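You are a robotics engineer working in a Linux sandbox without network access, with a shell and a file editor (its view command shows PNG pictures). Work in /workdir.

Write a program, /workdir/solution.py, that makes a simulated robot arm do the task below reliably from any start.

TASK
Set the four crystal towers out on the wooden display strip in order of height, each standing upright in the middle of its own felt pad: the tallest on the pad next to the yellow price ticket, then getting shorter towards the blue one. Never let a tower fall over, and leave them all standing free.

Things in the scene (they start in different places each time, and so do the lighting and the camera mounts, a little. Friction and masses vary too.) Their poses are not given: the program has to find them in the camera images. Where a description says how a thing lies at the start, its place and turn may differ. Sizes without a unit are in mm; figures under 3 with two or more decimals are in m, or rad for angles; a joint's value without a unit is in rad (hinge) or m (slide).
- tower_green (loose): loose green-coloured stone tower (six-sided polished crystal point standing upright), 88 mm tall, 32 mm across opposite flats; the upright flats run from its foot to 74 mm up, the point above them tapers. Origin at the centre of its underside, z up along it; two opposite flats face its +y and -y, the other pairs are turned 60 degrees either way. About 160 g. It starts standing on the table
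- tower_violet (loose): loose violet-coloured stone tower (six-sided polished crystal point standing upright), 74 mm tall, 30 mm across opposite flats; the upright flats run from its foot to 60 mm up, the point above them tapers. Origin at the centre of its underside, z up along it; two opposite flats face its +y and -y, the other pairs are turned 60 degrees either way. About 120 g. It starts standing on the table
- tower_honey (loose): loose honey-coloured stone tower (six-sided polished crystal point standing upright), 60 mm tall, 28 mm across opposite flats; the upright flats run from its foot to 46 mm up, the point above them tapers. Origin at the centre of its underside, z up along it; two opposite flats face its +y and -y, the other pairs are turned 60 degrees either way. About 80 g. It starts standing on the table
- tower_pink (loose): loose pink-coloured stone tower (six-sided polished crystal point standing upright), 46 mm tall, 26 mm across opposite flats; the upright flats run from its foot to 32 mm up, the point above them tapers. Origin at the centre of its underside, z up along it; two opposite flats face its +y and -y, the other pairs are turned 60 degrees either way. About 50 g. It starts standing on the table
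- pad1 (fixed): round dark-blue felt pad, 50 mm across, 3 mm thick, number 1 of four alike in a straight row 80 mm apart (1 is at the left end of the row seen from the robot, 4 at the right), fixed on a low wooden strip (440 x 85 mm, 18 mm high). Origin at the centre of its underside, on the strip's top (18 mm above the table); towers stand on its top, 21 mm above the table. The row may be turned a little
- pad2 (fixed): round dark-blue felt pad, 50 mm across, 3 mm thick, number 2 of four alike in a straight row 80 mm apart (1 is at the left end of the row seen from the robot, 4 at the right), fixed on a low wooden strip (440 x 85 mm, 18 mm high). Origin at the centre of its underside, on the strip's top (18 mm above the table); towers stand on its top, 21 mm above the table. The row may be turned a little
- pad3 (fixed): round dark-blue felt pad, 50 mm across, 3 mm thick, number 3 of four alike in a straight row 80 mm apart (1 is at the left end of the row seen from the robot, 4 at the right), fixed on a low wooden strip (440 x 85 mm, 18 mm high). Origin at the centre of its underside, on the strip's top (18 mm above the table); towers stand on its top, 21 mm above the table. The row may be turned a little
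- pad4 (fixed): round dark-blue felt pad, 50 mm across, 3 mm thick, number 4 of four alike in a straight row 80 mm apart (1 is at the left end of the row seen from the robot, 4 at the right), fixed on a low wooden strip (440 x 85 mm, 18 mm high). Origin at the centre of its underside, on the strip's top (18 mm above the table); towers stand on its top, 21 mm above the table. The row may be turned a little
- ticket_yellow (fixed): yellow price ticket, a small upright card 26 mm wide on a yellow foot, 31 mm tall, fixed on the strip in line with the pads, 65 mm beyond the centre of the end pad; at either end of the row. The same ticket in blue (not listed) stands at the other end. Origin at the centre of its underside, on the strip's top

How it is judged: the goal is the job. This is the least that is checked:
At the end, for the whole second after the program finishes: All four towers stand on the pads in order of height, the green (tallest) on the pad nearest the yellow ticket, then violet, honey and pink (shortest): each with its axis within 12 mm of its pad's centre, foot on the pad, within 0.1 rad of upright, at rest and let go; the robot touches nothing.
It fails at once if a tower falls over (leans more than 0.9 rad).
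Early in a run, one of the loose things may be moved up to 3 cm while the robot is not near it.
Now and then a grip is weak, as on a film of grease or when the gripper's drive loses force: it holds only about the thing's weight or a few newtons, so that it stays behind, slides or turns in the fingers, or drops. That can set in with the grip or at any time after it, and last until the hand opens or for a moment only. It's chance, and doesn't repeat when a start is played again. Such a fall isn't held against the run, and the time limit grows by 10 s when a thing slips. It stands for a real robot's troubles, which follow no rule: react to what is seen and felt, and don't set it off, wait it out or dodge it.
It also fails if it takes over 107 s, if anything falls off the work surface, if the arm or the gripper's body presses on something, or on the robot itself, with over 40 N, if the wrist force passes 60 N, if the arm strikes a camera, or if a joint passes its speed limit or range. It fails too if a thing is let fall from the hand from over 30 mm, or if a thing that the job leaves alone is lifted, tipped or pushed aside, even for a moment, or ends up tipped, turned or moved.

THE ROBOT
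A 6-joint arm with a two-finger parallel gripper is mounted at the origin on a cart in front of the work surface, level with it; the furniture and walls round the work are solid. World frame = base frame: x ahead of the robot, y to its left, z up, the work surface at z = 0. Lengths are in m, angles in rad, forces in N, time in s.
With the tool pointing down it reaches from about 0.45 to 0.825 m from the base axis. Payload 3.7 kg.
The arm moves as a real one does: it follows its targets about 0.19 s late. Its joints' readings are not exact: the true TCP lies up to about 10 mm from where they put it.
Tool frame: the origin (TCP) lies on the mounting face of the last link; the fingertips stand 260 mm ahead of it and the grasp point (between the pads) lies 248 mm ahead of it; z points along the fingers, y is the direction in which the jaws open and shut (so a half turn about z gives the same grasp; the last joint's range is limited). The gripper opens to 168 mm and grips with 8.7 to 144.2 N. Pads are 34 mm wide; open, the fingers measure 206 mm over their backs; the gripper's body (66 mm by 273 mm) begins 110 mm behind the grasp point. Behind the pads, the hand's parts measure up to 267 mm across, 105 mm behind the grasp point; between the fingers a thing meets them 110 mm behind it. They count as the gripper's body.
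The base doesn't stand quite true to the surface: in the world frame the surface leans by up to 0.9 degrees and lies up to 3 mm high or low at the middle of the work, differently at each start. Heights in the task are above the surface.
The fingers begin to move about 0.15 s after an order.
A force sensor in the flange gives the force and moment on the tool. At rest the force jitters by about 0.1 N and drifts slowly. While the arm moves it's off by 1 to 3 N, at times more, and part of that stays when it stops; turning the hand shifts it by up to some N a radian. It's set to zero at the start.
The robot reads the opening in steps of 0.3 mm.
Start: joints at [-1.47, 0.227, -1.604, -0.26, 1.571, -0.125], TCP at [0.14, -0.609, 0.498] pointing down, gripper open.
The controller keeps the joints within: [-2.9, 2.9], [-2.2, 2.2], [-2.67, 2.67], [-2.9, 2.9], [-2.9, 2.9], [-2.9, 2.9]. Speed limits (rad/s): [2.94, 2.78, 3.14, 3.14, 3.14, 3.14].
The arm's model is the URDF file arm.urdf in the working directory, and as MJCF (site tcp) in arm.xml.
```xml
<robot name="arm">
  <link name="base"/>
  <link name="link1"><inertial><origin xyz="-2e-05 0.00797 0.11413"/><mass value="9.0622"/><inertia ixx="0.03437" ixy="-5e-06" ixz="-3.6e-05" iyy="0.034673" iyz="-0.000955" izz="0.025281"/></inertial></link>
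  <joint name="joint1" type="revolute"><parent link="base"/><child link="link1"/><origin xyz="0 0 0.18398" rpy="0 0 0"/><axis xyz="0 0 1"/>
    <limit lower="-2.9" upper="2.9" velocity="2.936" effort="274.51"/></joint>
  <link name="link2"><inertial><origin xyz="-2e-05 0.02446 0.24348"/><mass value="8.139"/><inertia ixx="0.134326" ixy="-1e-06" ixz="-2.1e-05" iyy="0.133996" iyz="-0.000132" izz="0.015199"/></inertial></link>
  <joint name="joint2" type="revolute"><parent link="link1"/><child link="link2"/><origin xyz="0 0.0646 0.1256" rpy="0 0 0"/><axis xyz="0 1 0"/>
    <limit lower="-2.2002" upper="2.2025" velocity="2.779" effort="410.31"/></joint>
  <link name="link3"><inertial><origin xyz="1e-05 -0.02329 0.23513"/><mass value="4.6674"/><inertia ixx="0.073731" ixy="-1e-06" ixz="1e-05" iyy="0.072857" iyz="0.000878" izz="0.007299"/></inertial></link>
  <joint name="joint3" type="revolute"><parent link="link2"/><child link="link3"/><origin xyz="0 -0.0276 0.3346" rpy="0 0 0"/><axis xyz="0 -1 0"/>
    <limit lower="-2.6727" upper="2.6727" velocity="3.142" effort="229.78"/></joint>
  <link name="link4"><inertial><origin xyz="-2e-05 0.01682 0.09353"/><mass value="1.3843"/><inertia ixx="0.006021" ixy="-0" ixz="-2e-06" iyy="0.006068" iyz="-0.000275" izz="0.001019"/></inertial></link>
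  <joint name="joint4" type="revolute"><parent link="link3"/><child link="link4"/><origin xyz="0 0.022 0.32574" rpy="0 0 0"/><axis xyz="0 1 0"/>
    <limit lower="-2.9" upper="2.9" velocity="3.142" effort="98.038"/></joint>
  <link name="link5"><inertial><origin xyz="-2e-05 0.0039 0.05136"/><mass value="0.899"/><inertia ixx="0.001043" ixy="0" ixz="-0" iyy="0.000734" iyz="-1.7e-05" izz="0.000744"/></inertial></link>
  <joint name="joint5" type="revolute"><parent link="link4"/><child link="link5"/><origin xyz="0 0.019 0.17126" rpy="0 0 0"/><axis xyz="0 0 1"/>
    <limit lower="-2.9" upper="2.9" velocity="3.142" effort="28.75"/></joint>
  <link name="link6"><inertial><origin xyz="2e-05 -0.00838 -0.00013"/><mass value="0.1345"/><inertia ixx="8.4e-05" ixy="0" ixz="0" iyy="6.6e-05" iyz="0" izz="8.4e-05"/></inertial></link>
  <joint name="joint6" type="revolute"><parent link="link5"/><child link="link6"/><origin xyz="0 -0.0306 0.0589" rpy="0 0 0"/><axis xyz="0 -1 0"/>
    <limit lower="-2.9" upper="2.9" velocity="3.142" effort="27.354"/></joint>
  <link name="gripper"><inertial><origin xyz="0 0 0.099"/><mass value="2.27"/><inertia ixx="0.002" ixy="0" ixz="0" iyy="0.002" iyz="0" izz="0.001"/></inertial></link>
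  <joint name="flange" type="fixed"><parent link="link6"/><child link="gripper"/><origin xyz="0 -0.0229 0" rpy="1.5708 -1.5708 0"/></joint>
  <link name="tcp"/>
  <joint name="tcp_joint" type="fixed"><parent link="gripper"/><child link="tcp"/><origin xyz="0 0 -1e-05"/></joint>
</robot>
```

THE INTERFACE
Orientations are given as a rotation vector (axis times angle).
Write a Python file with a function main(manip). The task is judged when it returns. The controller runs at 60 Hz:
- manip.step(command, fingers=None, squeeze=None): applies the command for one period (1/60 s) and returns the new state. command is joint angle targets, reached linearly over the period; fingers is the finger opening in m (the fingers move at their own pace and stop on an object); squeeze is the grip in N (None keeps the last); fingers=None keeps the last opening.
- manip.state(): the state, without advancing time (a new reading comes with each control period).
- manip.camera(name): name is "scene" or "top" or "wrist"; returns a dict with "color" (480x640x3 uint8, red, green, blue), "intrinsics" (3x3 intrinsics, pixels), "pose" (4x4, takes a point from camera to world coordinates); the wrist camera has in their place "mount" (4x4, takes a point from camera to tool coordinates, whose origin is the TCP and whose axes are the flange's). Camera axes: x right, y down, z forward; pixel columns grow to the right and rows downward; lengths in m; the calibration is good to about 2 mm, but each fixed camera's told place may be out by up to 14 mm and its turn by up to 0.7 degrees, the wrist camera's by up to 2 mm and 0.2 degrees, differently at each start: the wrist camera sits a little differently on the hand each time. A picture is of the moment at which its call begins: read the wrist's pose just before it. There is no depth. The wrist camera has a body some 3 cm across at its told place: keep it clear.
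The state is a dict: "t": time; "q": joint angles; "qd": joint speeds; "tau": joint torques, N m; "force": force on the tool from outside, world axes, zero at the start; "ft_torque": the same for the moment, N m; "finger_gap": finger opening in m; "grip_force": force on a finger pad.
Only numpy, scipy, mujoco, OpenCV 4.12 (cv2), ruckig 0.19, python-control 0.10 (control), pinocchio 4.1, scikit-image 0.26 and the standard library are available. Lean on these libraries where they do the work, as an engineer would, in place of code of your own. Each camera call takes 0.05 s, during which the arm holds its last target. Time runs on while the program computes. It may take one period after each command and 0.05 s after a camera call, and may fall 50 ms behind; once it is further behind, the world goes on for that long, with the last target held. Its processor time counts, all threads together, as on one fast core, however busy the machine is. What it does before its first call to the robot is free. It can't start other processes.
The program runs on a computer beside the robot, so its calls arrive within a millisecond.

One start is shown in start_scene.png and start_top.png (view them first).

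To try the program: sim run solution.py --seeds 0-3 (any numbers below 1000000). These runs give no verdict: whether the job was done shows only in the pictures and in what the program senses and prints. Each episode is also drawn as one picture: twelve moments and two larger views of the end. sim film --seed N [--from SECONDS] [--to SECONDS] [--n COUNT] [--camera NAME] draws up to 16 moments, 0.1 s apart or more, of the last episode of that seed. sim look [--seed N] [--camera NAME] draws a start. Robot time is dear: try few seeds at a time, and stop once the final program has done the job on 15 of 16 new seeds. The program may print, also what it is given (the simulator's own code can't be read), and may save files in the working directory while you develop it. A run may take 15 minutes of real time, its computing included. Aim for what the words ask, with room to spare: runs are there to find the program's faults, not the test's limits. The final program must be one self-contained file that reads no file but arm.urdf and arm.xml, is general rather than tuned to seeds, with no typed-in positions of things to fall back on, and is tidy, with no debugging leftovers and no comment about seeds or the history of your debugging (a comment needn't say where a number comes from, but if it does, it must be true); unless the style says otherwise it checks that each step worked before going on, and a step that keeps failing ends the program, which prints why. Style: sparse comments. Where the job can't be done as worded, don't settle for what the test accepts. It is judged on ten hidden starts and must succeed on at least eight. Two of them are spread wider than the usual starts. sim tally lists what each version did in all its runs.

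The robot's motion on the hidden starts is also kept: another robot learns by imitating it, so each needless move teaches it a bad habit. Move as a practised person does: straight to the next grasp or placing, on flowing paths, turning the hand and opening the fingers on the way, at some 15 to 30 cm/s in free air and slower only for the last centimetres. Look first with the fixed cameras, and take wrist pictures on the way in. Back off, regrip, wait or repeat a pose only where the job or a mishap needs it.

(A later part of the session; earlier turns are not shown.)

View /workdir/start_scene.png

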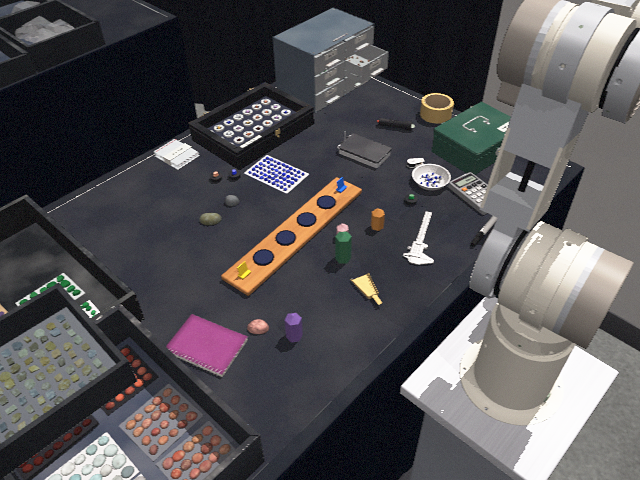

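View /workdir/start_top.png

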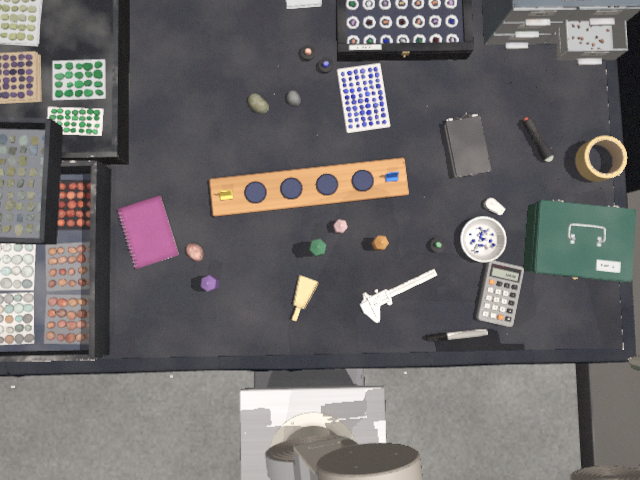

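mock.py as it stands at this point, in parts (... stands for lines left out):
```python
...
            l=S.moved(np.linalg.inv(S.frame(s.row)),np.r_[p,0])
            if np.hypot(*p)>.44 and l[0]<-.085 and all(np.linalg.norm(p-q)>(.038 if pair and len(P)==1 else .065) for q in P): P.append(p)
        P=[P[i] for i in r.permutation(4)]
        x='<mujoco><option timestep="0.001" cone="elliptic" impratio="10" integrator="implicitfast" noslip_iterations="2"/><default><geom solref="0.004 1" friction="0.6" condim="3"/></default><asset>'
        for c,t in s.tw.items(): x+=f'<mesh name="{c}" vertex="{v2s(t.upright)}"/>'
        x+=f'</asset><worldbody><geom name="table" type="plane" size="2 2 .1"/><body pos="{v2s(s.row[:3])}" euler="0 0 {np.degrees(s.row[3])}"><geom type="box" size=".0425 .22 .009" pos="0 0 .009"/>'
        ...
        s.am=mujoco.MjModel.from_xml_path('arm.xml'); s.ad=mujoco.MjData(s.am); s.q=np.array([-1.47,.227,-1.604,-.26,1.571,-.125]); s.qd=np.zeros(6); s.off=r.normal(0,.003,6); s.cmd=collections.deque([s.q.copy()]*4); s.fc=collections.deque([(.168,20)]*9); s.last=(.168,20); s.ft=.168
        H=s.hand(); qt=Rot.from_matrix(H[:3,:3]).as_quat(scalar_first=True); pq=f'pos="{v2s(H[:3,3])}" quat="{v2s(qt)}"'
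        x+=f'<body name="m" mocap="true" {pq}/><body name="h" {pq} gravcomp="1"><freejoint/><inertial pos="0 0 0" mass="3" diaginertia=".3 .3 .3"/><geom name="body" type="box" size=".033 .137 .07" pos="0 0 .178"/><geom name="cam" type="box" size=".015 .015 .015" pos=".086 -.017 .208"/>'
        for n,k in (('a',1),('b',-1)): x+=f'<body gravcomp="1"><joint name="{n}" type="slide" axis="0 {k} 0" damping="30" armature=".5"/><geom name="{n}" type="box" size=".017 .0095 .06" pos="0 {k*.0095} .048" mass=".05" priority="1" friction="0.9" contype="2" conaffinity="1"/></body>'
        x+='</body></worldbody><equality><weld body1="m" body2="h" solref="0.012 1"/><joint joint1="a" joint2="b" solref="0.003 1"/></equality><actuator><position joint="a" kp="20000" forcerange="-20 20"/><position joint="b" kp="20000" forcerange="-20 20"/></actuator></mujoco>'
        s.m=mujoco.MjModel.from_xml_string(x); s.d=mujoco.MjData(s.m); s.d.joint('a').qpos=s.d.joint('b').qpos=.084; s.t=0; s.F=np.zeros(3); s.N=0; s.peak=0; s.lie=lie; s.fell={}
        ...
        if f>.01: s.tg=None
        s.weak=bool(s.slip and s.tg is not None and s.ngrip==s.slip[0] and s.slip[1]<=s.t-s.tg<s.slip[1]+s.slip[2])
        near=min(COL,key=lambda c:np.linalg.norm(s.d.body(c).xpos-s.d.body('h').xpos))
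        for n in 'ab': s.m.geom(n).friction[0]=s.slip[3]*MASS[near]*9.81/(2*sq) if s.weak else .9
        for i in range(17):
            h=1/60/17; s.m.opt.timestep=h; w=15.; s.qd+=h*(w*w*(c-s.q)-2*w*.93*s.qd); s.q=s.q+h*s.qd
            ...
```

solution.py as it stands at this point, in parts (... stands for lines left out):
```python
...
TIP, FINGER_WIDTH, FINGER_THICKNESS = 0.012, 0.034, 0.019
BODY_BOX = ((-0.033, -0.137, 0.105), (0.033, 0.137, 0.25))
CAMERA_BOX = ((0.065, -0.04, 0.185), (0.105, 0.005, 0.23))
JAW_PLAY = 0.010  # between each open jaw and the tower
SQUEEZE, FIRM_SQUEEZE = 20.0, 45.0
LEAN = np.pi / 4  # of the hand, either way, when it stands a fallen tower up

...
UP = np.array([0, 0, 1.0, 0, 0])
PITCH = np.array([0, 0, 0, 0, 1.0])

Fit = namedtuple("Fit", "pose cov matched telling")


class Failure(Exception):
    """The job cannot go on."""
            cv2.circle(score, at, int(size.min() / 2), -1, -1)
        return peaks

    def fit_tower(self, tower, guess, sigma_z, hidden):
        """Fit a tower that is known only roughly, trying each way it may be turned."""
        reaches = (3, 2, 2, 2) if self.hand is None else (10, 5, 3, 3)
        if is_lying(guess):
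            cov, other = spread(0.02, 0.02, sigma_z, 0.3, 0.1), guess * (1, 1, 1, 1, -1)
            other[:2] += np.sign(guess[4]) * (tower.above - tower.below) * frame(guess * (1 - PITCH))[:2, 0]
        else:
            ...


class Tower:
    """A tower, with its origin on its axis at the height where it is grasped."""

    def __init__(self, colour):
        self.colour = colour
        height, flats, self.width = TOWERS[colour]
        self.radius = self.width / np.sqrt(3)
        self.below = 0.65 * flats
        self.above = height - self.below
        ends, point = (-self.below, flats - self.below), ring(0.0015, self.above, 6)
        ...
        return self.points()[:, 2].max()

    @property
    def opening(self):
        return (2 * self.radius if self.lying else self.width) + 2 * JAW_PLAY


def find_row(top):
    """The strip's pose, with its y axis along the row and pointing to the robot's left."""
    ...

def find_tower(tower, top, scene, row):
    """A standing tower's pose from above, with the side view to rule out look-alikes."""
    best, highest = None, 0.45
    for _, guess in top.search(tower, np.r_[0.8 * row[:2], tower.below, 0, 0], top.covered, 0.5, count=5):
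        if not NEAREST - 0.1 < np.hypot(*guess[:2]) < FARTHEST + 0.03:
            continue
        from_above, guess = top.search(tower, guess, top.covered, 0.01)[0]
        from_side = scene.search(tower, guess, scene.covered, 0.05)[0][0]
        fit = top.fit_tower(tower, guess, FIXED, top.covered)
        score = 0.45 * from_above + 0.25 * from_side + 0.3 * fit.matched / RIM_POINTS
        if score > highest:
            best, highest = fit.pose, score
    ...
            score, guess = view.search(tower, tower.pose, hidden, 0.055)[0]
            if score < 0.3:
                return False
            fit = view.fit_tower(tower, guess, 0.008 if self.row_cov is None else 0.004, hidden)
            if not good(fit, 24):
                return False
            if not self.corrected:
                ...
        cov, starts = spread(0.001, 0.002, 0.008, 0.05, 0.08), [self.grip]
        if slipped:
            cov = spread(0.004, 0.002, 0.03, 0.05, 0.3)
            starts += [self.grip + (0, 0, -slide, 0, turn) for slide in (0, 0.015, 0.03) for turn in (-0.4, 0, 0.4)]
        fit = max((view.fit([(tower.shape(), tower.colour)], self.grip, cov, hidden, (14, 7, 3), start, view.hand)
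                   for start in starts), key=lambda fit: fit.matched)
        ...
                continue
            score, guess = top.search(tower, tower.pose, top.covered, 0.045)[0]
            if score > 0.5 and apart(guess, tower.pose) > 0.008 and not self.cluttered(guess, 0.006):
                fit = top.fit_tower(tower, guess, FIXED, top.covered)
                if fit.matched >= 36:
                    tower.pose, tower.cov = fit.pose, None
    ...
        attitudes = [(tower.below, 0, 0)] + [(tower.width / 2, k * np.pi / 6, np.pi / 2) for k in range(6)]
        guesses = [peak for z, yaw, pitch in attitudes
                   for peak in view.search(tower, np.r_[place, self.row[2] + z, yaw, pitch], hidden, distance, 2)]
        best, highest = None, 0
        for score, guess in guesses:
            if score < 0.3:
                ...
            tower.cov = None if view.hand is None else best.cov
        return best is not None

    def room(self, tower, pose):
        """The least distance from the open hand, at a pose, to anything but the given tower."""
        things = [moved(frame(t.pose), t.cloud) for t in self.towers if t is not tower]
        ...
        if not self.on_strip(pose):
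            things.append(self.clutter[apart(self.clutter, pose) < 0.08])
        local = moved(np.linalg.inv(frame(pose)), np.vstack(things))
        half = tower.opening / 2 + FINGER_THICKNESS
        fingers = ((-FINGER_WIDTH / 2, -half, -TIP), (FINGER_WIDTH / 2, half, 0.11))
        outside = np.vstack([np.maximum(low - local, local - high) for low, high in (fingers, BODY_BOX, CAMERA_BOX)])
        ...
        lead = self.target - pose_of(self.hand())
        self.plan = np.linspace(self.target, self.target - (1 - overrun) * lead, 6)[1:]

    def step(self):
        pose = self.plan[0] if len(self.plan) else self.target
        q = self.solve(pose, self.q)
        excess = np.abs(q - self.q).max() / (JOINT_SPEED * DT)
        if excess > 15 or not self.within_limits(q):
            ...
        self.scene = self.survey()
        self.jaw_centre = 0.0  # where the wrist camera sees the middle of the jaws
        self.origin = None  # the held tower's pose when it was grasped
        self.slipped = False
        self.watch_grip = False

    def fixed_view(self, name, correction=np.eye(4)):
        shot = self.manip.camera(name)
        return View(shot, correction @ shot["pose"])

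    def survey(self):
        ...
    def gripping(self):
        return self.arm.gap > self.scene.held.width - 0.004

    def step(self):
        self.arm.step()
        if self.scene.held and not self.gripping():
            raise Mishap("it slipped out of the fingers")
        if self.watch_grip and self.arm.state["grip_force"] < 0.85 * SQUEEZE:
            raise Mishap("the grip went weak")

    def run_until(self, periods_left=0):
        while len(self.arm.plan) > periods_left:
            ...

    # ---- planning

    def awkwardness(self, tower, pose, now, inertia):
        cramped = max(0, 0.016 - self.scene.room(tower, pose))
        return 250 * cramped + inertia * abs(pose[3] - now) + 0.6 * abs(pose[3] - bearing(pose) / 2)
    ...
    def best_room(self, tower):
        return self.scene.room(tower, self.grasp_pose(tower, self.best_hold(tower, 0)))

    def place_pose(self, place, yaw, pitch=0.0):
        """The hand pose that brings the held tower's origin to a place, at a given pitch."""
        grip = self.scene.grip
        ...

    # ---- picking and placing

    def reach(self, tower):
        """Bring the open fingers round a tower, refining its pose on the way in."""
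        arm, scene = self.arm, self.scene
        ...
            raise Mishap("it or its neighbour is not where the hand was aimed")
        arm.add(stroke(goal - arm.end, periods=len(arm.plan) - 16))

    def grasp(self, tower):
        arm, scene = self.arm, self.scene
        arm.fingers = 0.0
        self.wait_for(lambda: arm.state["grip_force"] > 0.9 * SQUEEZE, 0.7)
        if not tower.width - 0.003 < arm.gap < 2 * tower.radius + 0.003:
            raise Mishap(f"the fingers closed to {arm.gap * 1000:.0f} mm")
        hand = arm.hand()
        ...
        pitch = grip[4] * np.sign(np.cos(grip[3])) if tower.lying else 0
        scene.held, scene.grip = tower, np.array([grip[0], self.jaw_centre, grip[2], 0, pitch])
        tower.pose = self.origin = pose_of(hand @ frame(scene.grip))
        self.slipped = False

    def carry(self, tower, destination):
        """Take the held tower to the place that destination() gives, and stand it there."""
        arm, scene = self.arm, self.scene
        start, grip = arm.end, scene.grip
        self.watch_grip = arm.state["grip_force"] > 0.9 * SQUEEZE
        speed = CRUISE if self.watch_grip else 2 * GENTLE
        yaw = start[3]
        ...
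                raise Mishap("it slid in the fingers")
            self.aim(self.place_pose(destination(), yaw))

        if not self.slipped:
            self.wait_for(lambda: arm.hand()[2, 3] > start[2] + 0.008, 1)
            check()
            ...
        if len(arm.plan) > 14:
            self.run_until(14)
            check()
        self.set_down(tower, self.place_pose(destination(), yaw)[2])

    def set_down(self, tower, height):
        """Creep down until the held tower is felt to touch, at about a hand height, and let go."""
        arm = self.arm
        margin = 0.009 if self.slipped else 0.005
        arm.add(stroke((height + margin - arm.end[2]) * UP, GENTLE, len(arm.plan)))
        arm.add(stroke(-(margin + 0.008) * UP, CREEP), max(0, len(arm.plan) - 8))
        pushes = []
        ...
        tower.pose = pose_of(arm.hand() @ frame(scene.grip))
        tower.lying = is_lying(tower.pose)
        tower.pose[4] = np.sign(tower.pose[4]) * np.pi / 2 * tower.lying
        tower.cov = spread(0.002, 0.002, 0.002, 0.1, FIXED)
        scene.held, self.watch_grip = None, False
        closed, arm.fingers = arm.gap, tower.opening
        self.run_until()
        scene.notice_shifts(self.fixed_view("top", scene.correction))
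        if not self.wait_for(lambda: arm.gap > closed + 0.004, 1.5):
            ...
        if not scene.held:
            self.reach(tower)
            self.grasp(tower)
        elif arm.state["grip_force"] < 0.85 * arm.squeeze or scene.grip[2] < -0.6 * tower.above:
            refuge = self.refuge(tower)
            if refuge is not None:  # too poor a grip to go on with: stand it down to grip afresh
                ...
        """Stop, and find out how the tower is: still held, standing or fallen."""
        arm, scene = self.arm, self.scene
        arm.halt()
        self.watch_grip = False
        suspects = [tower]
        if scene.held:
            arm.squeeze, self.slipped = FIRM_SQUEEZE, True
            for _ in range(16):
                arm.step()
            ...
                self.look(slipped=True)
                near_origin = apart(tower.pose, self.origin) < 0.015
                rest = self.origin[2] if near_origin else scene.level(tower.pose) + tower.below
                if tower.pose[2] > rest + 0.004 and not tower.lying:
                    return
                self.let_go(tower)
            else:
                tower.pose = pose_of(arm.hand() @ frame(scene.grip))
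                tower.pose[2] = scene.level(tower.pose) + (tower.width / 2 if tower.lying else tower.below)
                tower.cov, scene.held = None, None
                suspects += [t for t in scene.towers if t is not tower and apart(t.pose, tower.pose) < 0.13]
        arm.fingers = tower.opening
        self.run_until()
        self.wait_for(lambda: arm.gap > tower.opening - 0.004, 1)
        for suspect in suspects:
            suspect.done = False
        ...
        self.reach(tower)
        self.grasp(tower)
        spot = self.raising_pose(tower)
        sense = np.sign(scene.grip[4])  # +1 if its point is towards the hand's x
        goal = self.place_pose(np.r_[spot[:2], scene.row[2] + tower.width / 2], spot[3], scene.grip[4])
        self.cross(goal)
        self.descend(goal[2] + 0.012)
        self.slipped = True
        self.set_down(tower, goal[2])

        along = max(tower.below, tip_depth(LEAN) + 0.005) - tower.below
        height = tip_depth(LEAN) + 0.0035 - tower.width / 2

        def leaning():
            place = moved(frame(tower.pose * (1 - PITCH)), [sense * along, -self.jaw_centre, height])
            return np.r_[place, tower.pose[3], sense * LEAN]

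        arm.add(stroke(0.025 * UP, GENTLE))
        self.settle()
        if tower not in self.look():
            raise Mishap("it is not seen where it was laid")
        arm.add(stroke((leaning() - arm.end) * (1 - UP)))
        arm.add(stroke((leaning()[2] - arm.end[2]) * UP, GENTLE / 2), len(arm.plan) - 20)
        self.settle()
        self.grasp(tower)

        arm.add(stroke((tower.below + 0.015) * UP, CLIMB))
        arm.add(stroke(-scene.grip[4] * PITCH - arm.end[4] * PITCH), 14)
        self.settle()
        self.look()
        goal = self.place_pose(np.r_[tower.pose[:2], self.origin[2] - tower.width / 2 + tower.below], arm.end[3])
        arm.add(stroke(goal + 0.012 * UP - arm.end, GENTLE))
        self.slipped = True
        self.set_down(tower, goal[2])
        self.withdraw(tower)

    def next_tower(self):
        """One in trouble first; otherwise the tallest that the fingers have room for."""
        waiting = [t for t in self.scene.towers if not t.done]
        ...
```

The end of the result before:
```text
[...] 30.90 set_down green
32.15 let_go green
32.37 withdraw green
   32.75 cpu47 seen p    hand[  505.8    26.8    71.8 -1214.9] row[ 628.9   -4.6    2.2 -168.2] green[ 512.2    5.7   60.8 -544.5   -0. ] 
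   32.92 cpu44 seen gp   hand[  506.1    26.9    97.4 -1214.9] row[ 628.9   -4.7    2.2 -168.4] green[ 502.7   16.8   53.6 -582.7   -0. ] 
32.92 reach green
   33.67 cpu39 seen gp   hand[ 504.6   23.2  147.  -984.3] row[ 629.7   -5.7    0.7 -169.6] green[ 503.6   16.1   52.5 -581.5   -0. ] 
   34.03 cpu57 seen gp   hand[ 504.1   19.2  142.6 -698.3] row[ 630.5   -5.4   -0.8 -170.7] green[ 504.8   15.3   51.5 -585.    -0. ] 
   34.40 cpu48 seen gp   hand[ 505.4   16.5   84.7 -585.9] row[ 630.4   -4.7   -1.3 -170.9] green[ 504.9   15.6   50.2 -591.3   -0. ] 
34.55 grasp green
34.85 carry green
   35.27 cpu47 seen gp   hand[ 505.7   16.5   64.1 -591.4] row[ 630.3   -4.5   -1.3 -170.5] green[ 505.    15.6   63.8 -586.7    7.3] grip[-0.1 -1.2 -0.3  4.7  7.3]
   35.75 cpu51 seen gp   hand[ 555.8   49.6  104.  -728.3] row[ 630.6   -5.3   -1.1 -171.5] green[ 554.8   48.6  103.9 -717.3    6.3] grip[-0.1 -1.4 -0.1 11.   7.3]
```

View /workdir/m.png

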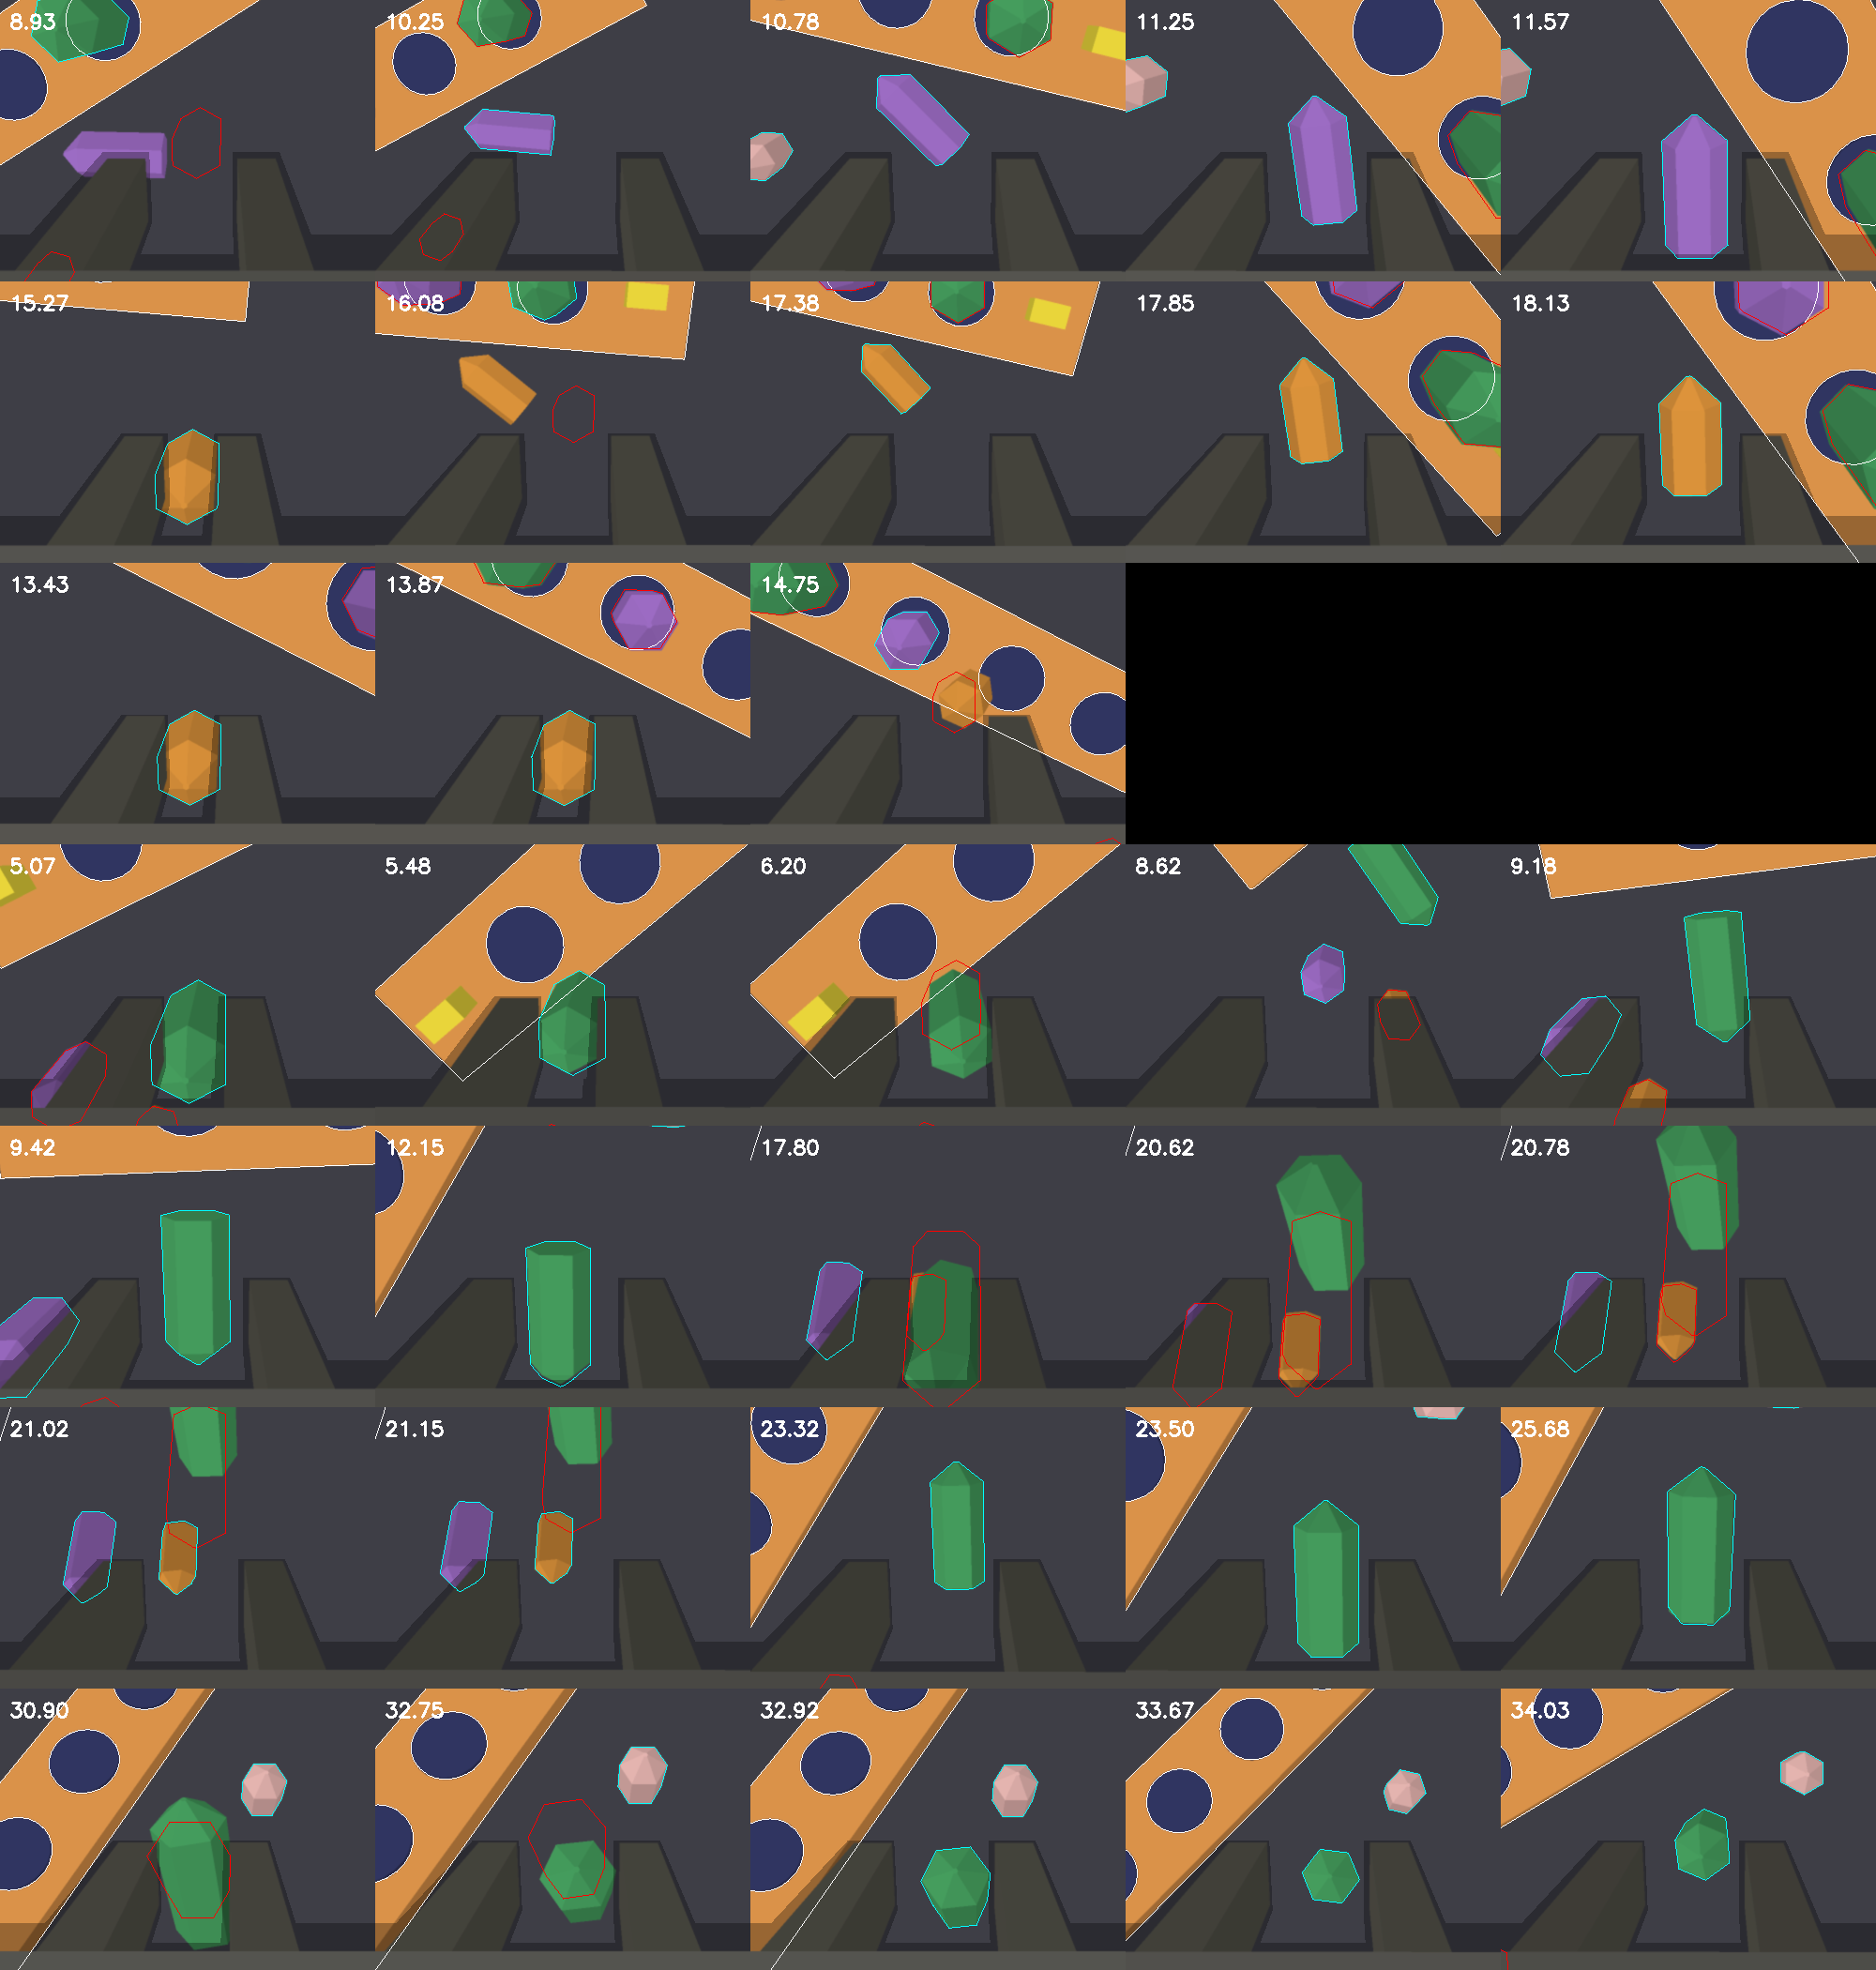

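```bash
cd /workdir; cat > ed.py <<'E'
s=open('solution.py').read()
def rep(a,b):
    global s
    assert s.count(a)==1,(s.count(a),a)
    s=s.replace(a,b)
def between(a,b,new):
    global s
    assert s.count(a)==1,a
    i=s.index(a); j=s.index(b,i); s=s[:i]+new+s[j:]
def save(): open('solution.py','w').write(s)
E
python - <<'E'
from ed import *
rep("JAW_PLAY = 0.010  # between each open jaw and the tower","PLAY, TIGHT_PLAY = 0.010, 0.005  # between each open jaw and the tower")
rep("20.0, 45.0","20.0, 40.0")
rep('Fit = namedtuple("Fit", "pose cov matched telling")\n','Fit = namedtuple("Fit", "pose cov matched telling")\nHold = namedtuple("Hold", "yaw offset play")  # offset is along the finger pads\n')
rep("def fit_tower(self, tower, guess, sigma_z, hidden):","def fit_tower(self, tower, guess, hidden, sigma_z=FIXED, sigma_slope=0.02):")
rep("sigma_z, 0.3, 0.1)","sigma_z, 0.3, sigma_slope)")
rep("fit = top.fit_tower(tower, guess, FIXED, top.covered)\n        score","fit = top.fit_tower(tower, guess, top.covered)\n        score")
rep("top.fit_tower(tower, guess, FIXED, top.covered)","top.fit_tower(tower, guess, top.covered)")
rep("view.fit_tower(tower, guess, 0.008 if self.row_cov is None else 0.004, hidden)\n            if not good(fit, 24):","view.fit_tower(tower, guess, hidden, 0.008 if self.row_cov is None else 0.004)\n            if not good(fit, 24):")
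rep('"""A tower, with its origin on its axis at the height where it is grasped."""','"""A tower, with its origin where it is grasped: on its axis, just above its centre of mass."""')
rep("self.below = 0.65 * flats","self.below = flats / 2 + 0.005")
rep('''    @property
    def opening(self):
        return (2 * self.radius if self.lying else self.width) + 2 * JAW_PLAY
''','''    def opening(self, play):
        return (2 * self.radius if self.lying else self.width) + 2 * play
''')
between('        best, highest = None, 0\n','        if best:','''        guesses = [guess for score, guess in guesses if score > 0.3]
        least = 24
        if not guesses and tower.colour == "honey" and view.hand is not None:
            # On the strip, only what it shows against a pad or the table can be matched.
            grid = np.linspace(-0.036, 0.036, 7)
            guesses = [np.r_[place + (x, y), self.row[2] + tower.below, 0, 0] for x in grid for y in grid]
            least = 12
        best, highest = None, least - 2
        for guess in guesses:
            height = guess[2] + self.level(guess) - self.row[2]
            fit = view.fit_tower(tower, np.r_[view.unproject(view.project([guess[:3]]), height)[0], guess[3:]],
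                                 hidden, 0.003, 0.15)
            merit = fit.matched - 15 * (self.cluttered(fit.pose, 0.005) and not self.on_strip(fit.pose))
            if good(fit, least) and merit > highest:
                best, highest = fit, merit
''')
rep("def room(self, tower, pose):","def room(self, tower, pose, play=PLAY):")
rep("half = tower.opening / 2","half = tower.opening(play) / 2")
rep('''        self.slipped = False
        self.watch_grip = False
''','''        self.play = PLAY
        self.slips = 0  # in the present grip
        self.watch_grip = False
        self.push_limit = np.inf
''')
rep('''        if self.watch_grip and self.arm.state["grip_force"] < 0.85 * SQUEEZE:
            raise Mishap("the grip went weak")
''','''        if self.watch_grip and not self.grip_is_sound():
            raise Mishap("the grip went weak")
        if self.arm.push > self.push_limit:
            raise Mishap("the fingers came down on something")
''')
rep('''    def step(self):
        self.arm.step()
''','''    def grip_is_sound(self):
        return self.arm.state["grip_force"] > 0.85 * self.arm.squeeze

    def step(self):
        self.arm.step()
''')
between('    def awkwardness(','    def place_pose','''    def awkwardness(self, tower, pose, now, inertia, play=PLAY):
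        room = self.scene.room(tower, pose, play)
        cramped = 250 * max(0, 0.016 - room) + 750 * max(0, 0.004 - room)
        return cramped + inertia * abs(pose[3] - now) + 0.6 * abs(pose[3] - bearing(pose) / 2)

    def grasp_pose(self, tower, hold):
        yaw = hold.yaw + wrap(tower.pose[3] - hold.yaw, np.pi if tower.lying else np.pi / 3)
        lift = TIP + 0.004 - tower.width / 2 if tower.lying else 0
        return np.r_[moved(frame(np.r_[tower.pose[:3], yaw, 0]), [hold.offset, -self.jaw_centre, lift]), yaw, 0]

    def hold_room(self, tower, hold):
        return self.scene.room(tower, self.grasp_pose(tower, hold), hold.play)

    def best_hold(self, tower, now, inertia=0.5):
        """The hold that leaves the fingers room with the least turning."""
        period = np.pi if tower.lying else np.pi / 3
        yaws = now + wrap(tower.pose[3] - now, period) + period * np.arange(-4, 5)
        offsets = (0, -0.008, 0.008) + (-0.016, 0.016, -tower.below, tower.below) * tower.lying
        holds = [Hold(yaw, offset, play) for yaw in yaws if abs(yaw - bearing(tower.pose)) < 1.9
                 for offset in offsets for play in (PLAY, TIGHT_PLAY)]
        return min(holds, key=lambda hold: 80 * abs(hold.offset) + 350 * (PLAY - hold.play)
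                   + self.awkwardness(tower, self.grasp_pose(tower, hold), now, inertia, hold.play))

    def best_room(self, tower):
        return self.hold_room(tower, self.best_hold(tower, 0))

''')
between('    def reach(self, tower):','    def grasp(self','''    def open_for(self, tower, play):
        self.play, self.arm.fingers = play, tower.opening(play)

    def reach(self, tower):
        """Bring the open fingers round a tower, refining its pose on the way in."""
        arm, scene = self.arm, self.scene
        hold = self.best_hold(tower, arm.end[3] if scene.corrected else 0, 3 if tower.mishaps else 0.5)
        self.open_for(tower, hold.play)
        change = self.grasp_pose(tower, hold) - arm.end
        if arm.end[2] - TIP < tower.top + 0.02 and np.linalg.norm(change * (1, 1, 0, 0.02, 1)) < 0.009:
            self.push_limit = arm.push + 8
            arm.add(stroke(change, GENTLE))  # the fingers are round it already
            self.run_until(2)
            return
        self.cross(arm.end + change, tower.top + TIP + (0.03 if tower.mishaps else 0.05))
        for periods_left in (100, 68, 36):
            if len(arm.plan) > periods_left + 8:
                self.run_until(periods_left)
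                self.look()
                hold = self.best_hold(tower, hold.yaw, inertia=2)
                self.open_for(tower, hold.play)
                self.aim(self.grasp_pose(tower, hold))
        room = self.hold_room(tower, hold)
        speed = CLIMB if room > 0.006 and hold.play == PLAY else GENTLE if room > 0 else GENTLE / 2
        self.descend(self.grasp_pose(tower, hold)[2], speed)
        self.wait_for(lambda: arm.target[2] - TIP < tower.top + 0.14 * speed, 8)
        self.confirm(tower, hold)
        self.push_limit = arm.push + 10
        self.run_until(12)
        self.confirm(tower, hold)
        self.run_until(6)

    def confirm(self, tower, hold):
        """Check, as the hand comes down, that it is heading for the tower, and trim its aim."""
        arm = self.arm
        if tower not in self.look():
            raise Mishap("it is not seen where it was expected")
        goal, room = self.grasp_pose(tower, hold), self.hold_room(tower, hold)
        if apart(goal, arm.end) > 0.007 or (room < 0.002 and self.best_room(tower) > room + 0.004):
            raise Mishap("it or its neighbour is not where the hand was aimed")
        arm.add(stroke(goal - arm.end, periods=min(len(arm.plan) - 16, 24)))

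''')
rep('''        arm.fingers = 0.0
        self.wait_for(lambda: arm.state["grip_force"] > 0.9 * SQUEEZE, 0.7)
''','''        arm.fingers, arm.squeeze = 0.0, FIRM_SQUEEZE if tower.lying else SQUEEZE
        self.wait_for(lambda: arm.gap < 2 * tower.radius + 0.003, 0.6)
        self.push_limit = np.inf
        self.wait_for(self.grip_is_sound, 0.3)
''')
rep('''        self.slipped = False

    def carry''','''        self.slips = 0

    def carry''')
rep('''self.watch_grip = arm.state["grip_force"] > 0.9 * SQUEEZE''','self.watch_grip = self.grip_is_sound()')
rep("        if not self.slipped:","        if not self.slips:")
rep('''        self.set_down(tower, self.place_pose(destination(), yaw)[2])

    def set_down(self, tower, height):
        """Creep down until the held tower is felt to touch, at about a hand height, and let go."""
        arm = self.arm
        margin = 0.009 if self.slipped else 0.005
''','''        self.set_down(tower, self.place_pose(destination(), yaw)[2], 0.009 if self.slips else 0.005)

    def set_down(self, tower, height, margin):
        """Creep down from a margin above a hand height until the tower is felt to touch, and let go."""
        arm = self.arm
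''')
rep('''        closed, arm.fingers = arm.gap, tower.opening
''','''        closed = arm.gap
        self.open_for(tower, PLAY if scene.room(tower, arm.target) > 0.004 else TIGHT_PLAY)
''')
rep("tower.cov = spread(0.002, 0.002, 0.002, 0.1, FIXED)","tower.cov = spread(0.002, 0.002, 0.004 if tower.lying else 0.002, 0.1, FIXED)")
rep('''elif arm.state["grip_force"] < 0.85 * arm.squeeze or scene.grip[2] < -0.6 * tower.above:''','''elif not self.grip_is_sound() or self.slips > 1 or scene.grip[2] < -0.5 * tower.above:''')
rep('''        self.watch_grip = False
        suspects = [tower]
        if scene.held:
            arm.squeeze, self.slipped = FIRM_SQUEEZE, True
''','''        self.watch_grip, self.push_limit = False, np.inf
        suspects = [tower]
        if scene.held:
            arm.squeeze = FIRM_SQUEEZE
            self.slips += 1
''')
rep('''                if tower.pose[2] > rest + 0.004 and not tower.lying:
                    return
''','''                passed = self.grip_is_sound() and self.slips == 1 and scene.grip[2] > -0.007
                if not tower.lying and (passed or tower.pose[2] > rest + 0.004):
                    return
''')
rep('''        arm.fingers = tower.opening
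        self.run_until()
        self.wait_for(lambda: arm.gap > tower.opening - 0.004, 1)''','''        self.open_for(tower, self.play)
        self.run_until()
        self.wait_for(lambda: arm.gap > arm.fingers - 0.004, 1)''')
between('        self.descend(goal[2] + 0.012)','    def next_tower','''        self.descend(goal[2] + 0.012)
        self.set_down(tower, goal[2], 0.012)

        arm.add(stroke(0.025 * UP, GENTLE))
        self.settle()
        if tower not in self.look():
            raise Mishap("it is not seen where it was laid")
        sense = np.sign(tower.pose[4])  # +1 if its point is towards its pose's x
        if np.cos(tower.pose[3] - arm.end[3]) < 0:
            tower.pose, sense = tower.pose * (1, 1, 1, 1, -1) + (0, 0, 0, np.pi, 0), -sense
        yaw = arm.end[3] + wrap(tower.pose[3] - arm.end[3], 2 * np.pi)
        along = max(-0.006, tip_depth(LEAN) + 0.005 - tower.below)
        offset = [sense * along, -self.jaw_centre, tip_depth(LEAN) + 0.0035 - tower.width / 2]
        change = np.r_[moved(frame(tower.pose * (1 - PITCH)), offset), yaw, sense * LEAN] - arm.end
        arm.add(stroke(change * (1 - UP)))
        arm.add(stroke(change * UP, GENTLE / 3), len(arm.plan) - 20)
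        self.run_until(30)
        self.push_limit = arm.push + 10
        self.settle()
        self.grasp(tower)

        arm.add(stroke((tower.below + 0.015) * UP, CLIMB))
        arm.add(stroke(-(scene.grip[4] + arm.end[4]) * PITCH), 14)
        self.settle()
        self.look(slipped=True)
        goal = self.place_pose(np.r_[tower.pose[:2], self.origin[2] - tower.width / 2 + tower.below], arm.end[3])
        arm.add(stroke(goal + 0.012 * UP - arm.end, GENTLE))
        self.set_down(tower, goal[2], 0.012)
        self.withdraw(tower)

''')
rep("        sense = np.sign(scene.grip[4])  # +1 if its point is towards the hand's x\n","")
rep("for slide in (0, 0.015, 0.03) for turn in (-0.4, 0, 0.4)]","for slide in (0, 0.015, 0.03) for turn in (-0.35, 0, 0.35)]")
save()
E
sed -i 's/noslip_iterations="2"\/>/noslip_iterations="2"><flag multiccd="enable"\/><\/option>/; s/friction="0.9" contype/friction="0.7" contype/; s/if s.weak else .9/if s.weak else .7/' mock.py
python mkdev.py; export OMP_NUM_THREADS=1 OPENBLAS_NUM_THREADS=1; python mock.py drop 0 32 | cut -c1-420
```

```bash
cd /workdir; sim run dev.py --seeds 2-7
```

```text
ok   (0, (1, 0.98, 99, 0.5), False) t=44.3 miss=[0.3 0.6 0.6 0.8] peak=40 fell={'green': 6.0} low4=0.23 [] | green tower: the grip went weak; green tower: it slipped out of the fingers
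ok   (1, (4, 0.51, 99, 0.5), False) t=24.4 miss=[2.1 0.7 0.4 0.5] peak=31 fell={} low4=0.32 [] | pink tower: the grip went weak
ok   (2, (3, 0.79, 99, 0.5), False) t=26.2 miss=[0.5 0.3 0.8 1. ] peak=31 fell={} low4=0.33 [] | honey tower: the grip went weak
ok   (3, (2, 0.71, 99, 0.5), False) t=45.8 miss=[0.2 0.7 0.5 0.6] peak=56 fell={'violet': 8.7} low4=0.30 [] | violet tower: the grip went weak; violet tower: it slipped out of the fingers
ok   (4, (3, 0.6, 99, 0.5), False) t=23.8 miss=[0.8 0.3 0.5 0.4] peak=31 fell={} low4=0.32 [] | honey tower: the grip went weak
ok   (5, (2, 1.24, 99, 0.5), False) t=28.6 miss=[0.3 0.6 0.5 0.4] peak=30 fell={} low4=0.32 [] | violet tower: the grip went weak
FAIL (6, (3, 0.98, 99, 0.5), False) t=56.5 miss=[3.000e-01 5.000e-01 9.990e+02 1.095e+02] peak=89 fell={'honey': 16.6} low4=0.30 [] | honey tower: the grip went weak; honey tower: it slipped out of the fingers; honey tower: it slipped out of the fingers; honey tower: it slipped out of the fingers; honey tower: it slipped out of the fingers; honey tower: it slipped out of the fingers; honey tower: it slipped out of th
ok   (7, (1, 1.15, 99, 0.5), False) t=25.6 miss=[0.7 0.9 0.6 0.3] peak=37 fell={} low4=0.32 [] | green tower: the grip went weak
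FAIL (8, (2, 1.15, 99, 0.5), False) t=16.7 miss=[4.000e-01 9.990e+02 2.834e+02 3.003e+02] peak=30 fell={'violet': 10.2} low4=0.13 [] | violet tower: the grip went weak; stopped: the path leaves the arm's reach
ok   (9, (3, 0.76, 99, 0.5), False) t=23.2 miss=[0.6 0.5 0.6 0.6] peak=30 fell={} low4=0.32 [] | honey tower: the grip went weak
ok   (10, (3, 0.93, 99, 0.5), False) t=25.9 miss=[0.3 0.3 0.6 0.2] peak=147 fell={} low4=0.32 [] | honey tower: the grip went weak
FAIL (11, (2, 0.95, 99, 0.5), False) t=20.2 miss=[1.000e-01 9.990e+02 1.508e+02 3.785e+02] peak=33 fell={'violet': 9.7} low4=0.13 [] | violet tower: the grip went weak; violet tower: it slipped out of the fingers; stopped: the path leaves the arm's reach
ok   (12, (3, 1.12, 99, 0.5), False) t=46.6 miss=[0.6 0.4 0.5 0.6] peak=71 fell={'honey': 16.1} low4=0.24 ['b hits pink @20.2'] | honey tower: the grip went weak; honey tower: it is not seen where it was expected; honey tower: the fingers came down on something; honey tower: it is not seen standing where it was set down; honey tower: it slipped out of the fingers
ok   (13, (1, 0.56, 99, 0.5), False) t=26.7 miss=[0.3 0.7 0.4 0.4] peak=104 fell={} low4=0.32 [] | green tower: the grip went weak
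ok   (14, (3, 0.97, 99, 0.5), False) t=27.4 miss=[0.8 0.3 0.6 0.8] peak=31 fell={} low4=0.32 [] | honey tower: the grip went weak; pink tower: the grip went weak
ok   (15, (3, 0.99, 99, 0.5), False) t=25.5 miss=[0.6 0.4 4.1 0.6] peak=33 fell={} low4=0.32 [] | honey tower: the grip went weak; honey tower: it is not seen where it was expected
ok   (16, (3, 0.85, 99, 0.5), False) t=26.8 miss=[0.2 0.4 0.7 0.4] peak=31 fell={} low4=0.32 [] | honey tower: the grip went weak
FAIL (17, (4, 1.16, 99, 0.5), False) t=38.2 miss=[3.00e-01 3.00e-01 4.00e-01 9.99e+02] peak=29 fell={} low4=0.32 [] | pink tower: the grip went weak; pink tower: it is not seen where it was expected; pink tower: it is not seen where it was expected; pink tower: it is not seen where it was expected; pink tower: it is not seen where it was expected; pink tower: it is not seen where it was expected; stopped: the pink to
ok   (18, (4, 0.86, 99, 0.5), False) t=24.2 miss=[0.1 0.4 0.5 0.7] peak=30 fell={} low4=0.32 [] | pink tower: the grip went weak
ok   (19, (2, 0.82, 99, 0.5), False) t=56.2 miss=[2.  0.6 0.5 0.4] peak=513 fell={'violet': 11.7, 'pink': 50.5} low4=0.08 ['body hits green @25.7'] | violet tower: the grip went weak; violet tower: it slipped out of the fingers; violet tower: the fingers closed to 0 mm; violet tower: it slipped out of the fingers; violet tower: it slipped out of the fingers; violet tower: it slipped out of the fingers; pink tower: th
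ok   (20, (4, 0.73, 99, 0.5), False) t=27.1 miss=[0.3 0.6 0.5 0.7] peak=30 fell={} low4=0.32 [] | pink tower: the grip went weak
ok   (21, (1, 0.56, 99, 0.5), False) t=26.5 miss=[0.4 0.5 0.5 0.9] peak=102 fell={} low4=0.32 [] | green tower: the grip went weak
ok   (22, (4, 1.23, 99, 0.5), False) t=41.9 miss=[0.8 0.6 0.6 0.4] peak=64 fell={'pink': 22.1} low4=0.24 [] | pink tower: the grip went weak
FAIL (23, (2, 1.22, 99, 0.5), False) t=17.0 miss=[6.000e-01 9.990e+02 2.134e+02 1.075e+02] peak=30 fell={'violet': 10.8} low4=0.09 [] | violet tower: the grip went weak; stopped: the path leaves the arm's reach
ok   (24, (3, 0.71, 99, 0.5), False) t=28.4 miss=[0.3 0.8 0.5 0.5] peak=31 fell={} low4=0.33 [] | honey tower: the grip went weak
FAIL (25, (3, 1.0, 99, 0.5), False) t=39.9 miss=[1.200e+00 8.000e-01 9.990e+02 4.059e+02] peak=1217 fell={'honey': 15.5} low4=0.31 ['a hits table @39.4', 'b hits table @39.4'] | honey tower: the grip went weak; honey tower: it is not seen where it was expected; honey tower: it is not seen where it was expected; honey tower: it slipped out of the fingers; honey tower: it slipped out of the fingers; honey tower: it sli
FAIL (26, (3, 0.98, 99, 0.5), False) t=43.5 miss=[6.00e-01 6.00e-01 9.99e+02 1.79e+02] peak=2835 fell={'honey': 13.5} low4=0.25 ['b hits table @17.1', 'a hits table @17.1'] | honey tower: the grip went weak; honey tower: it slipped out of the fingers; honey tower: the fingers came down on something; honey tower: the fingers came down on something; honey tower: it is not seen standing where it was set down; honey towe
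ok   (27, (3, 0.95, 99, 0.5), False) t=26.5 miss=[0.4 0.4 0.4 0.6] peak=29 fell={} low4=0.32 [] | honey tower: the grip went weak
ok   (28, (3, 0.81, 99, 0.5), False) t=24.1 miss=[0.7 0.4 0.6 0.7] peak=35 fell={} low4=0.33 [] | honey tower: the grip went weak
FAIL (29, (3, 1.16, 99, 0.5), False) t=21.3 miss=[3.000e-01 7.000e-01 9.990e+02 1.387e+02] peak=94 fell={} low4=0.33 [] | honey tower: the grip went weak; stopped: the honey tower is lost
ok   (30, (2, 0.52, 99, 0.5), False) t=25.9 miss=[0.2 0.3 0.5 0.6] peak=104 fell={} low4=0.32 [] | violet tower: the grip went weak
FAIL (31, (4, 1.26, 99, 0.5), False) t=27.5 miss=[6.00e-01 4.00e-01 3.00e-01 9.99e+02] peak=3793 fell={'pink': 20.8} low4=0.32 ['a hits strip @26.1'] | pink tower: the grip went weak; pink tower: the fingers came down on something; pink tower: the fingers came down on something; pink tower: the fingers came down on something; pink tower: the fingers came down on something; pink tower: the fingers came down on somethi
23 of 32
```

```text
seed 2: ran (24.73 s, 0.08 s of it while the program computed)
  peaks (forces smoothed over 0.04 s; joint_speed as a share of its limit): {'wrist_N': 14.68, 'joint_speed': 0.46}
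  printed:
    green tower placed, seen 2.3 mm from the middle of its pad
    violet tower placed, seen 1.9 mm from the middle of its pad
    honey tower placed, seen 1.5 mm from the middle of its pad
    pink tower placed, seen 1.6 mm from the middle of its pad
    d/r1599312.pkl
seed 3: ran (24.63 s, 0.15 s of it while the program computed)
  peaks (forces smoothed over 0.04 s; joint_speed as a share of its limit): {'wrist_N': 20.36, 'joint_speed': 0.42}
  printed:
    green tower placed, seen 1.6 mm from the middle of its pad
    violet tower placed, seen 1.7 mm from the middle of its pad
    honey tower placed, seen 2.0 mm from the middle of its pad
    pink tower placed, seen 1.6 mm from the middle of its pad
    d/r1597802.pkl
seed 4: ran (26.21 s, 0.16 s of it while the program computed)
  peaks (forces smoothed over 0.04 s; joint_speed as a share of its limit): {'wrist_N': 18.25, 'joint_speed': 0.3}
  printed:
    green tower placed, seen 2.4 mm from the middle of its pad
    violet tower placed, seen 2.1 mm from the middle of its pad
    honey tower placed, seen 1.1 mm from the middle of its pad
    pink tower placed, seen 1.2 mm from the middle of its pad
    d/r1598534.pkl
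seed 5: ran (25.22 s, 0.12 s of it while the program computed)
  peaks (forces smoothed over 0.04 s; joint_speed as a share of its limit): {'wrist_N': 16.62, 'joint_speed': 0.45}
  printed:
    green tower placed, seen 1.5 mm from the middle of its pad
    violet tower placed, seen 1.3 mm from the middle of its pad
    honey tower placed, seen 1.0 mm from the middle of its pad
    pink tower placed, seen 1.3 mm from the middle of its pad
    d/r1598166.pkl
seed 6: ran (24.63 s, 0.08 s of it while the program computed)
  peaks (forces smoothed over 0.04 s; joint_speed as a share of its limit): {'wrist_N': 15.12, 'joint_speed': 0.49}
  printed:
    green tower placed, seen 1.4 mm from the middle of its pad
    violet tower placed, seen 2.0 mm from the middle of its pad
    honey tower placed, seen 1.2 mm from the middle of its pad
    pink tower placed, seen 1.0 mm from the middle of its pad
    d/r1602065.pkl
seed 7: ran (26.68 s, 0.08 s of it while the program computed)
  peaks (forces smoothed over 0.04 s; joint_speed as a share of its limit): {'wrist_N': 15.62, 'joint_speed': 0.33}
  printed:
    green tower placed, seen 2.3 mm from the middle of its pad
    violet tower placed, seen 1.4 mm from the middle of its pad
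    honey tower placed, seen 1.5 mm from the middle of its pad
    pink tower placed, seen 1.1 mm from the middle of its pad
    d/r1602885.pkl
seed 2 drawn, picture: /workdir/pics/film_17_2.png
seed 3 drawn, picture: /workdir/pics/film_17_3.png
seed 4 drawn, picture: /workdir/pics/film_17_4.png
seed 5 drawn, picture: /workdir/pics/film_17_5.png
seed 6 drawn, picture: /workdir/pics/film_17_6.png
seed 7 drawn, picture: /workdir/pics/film_17_7.png
6 run
```

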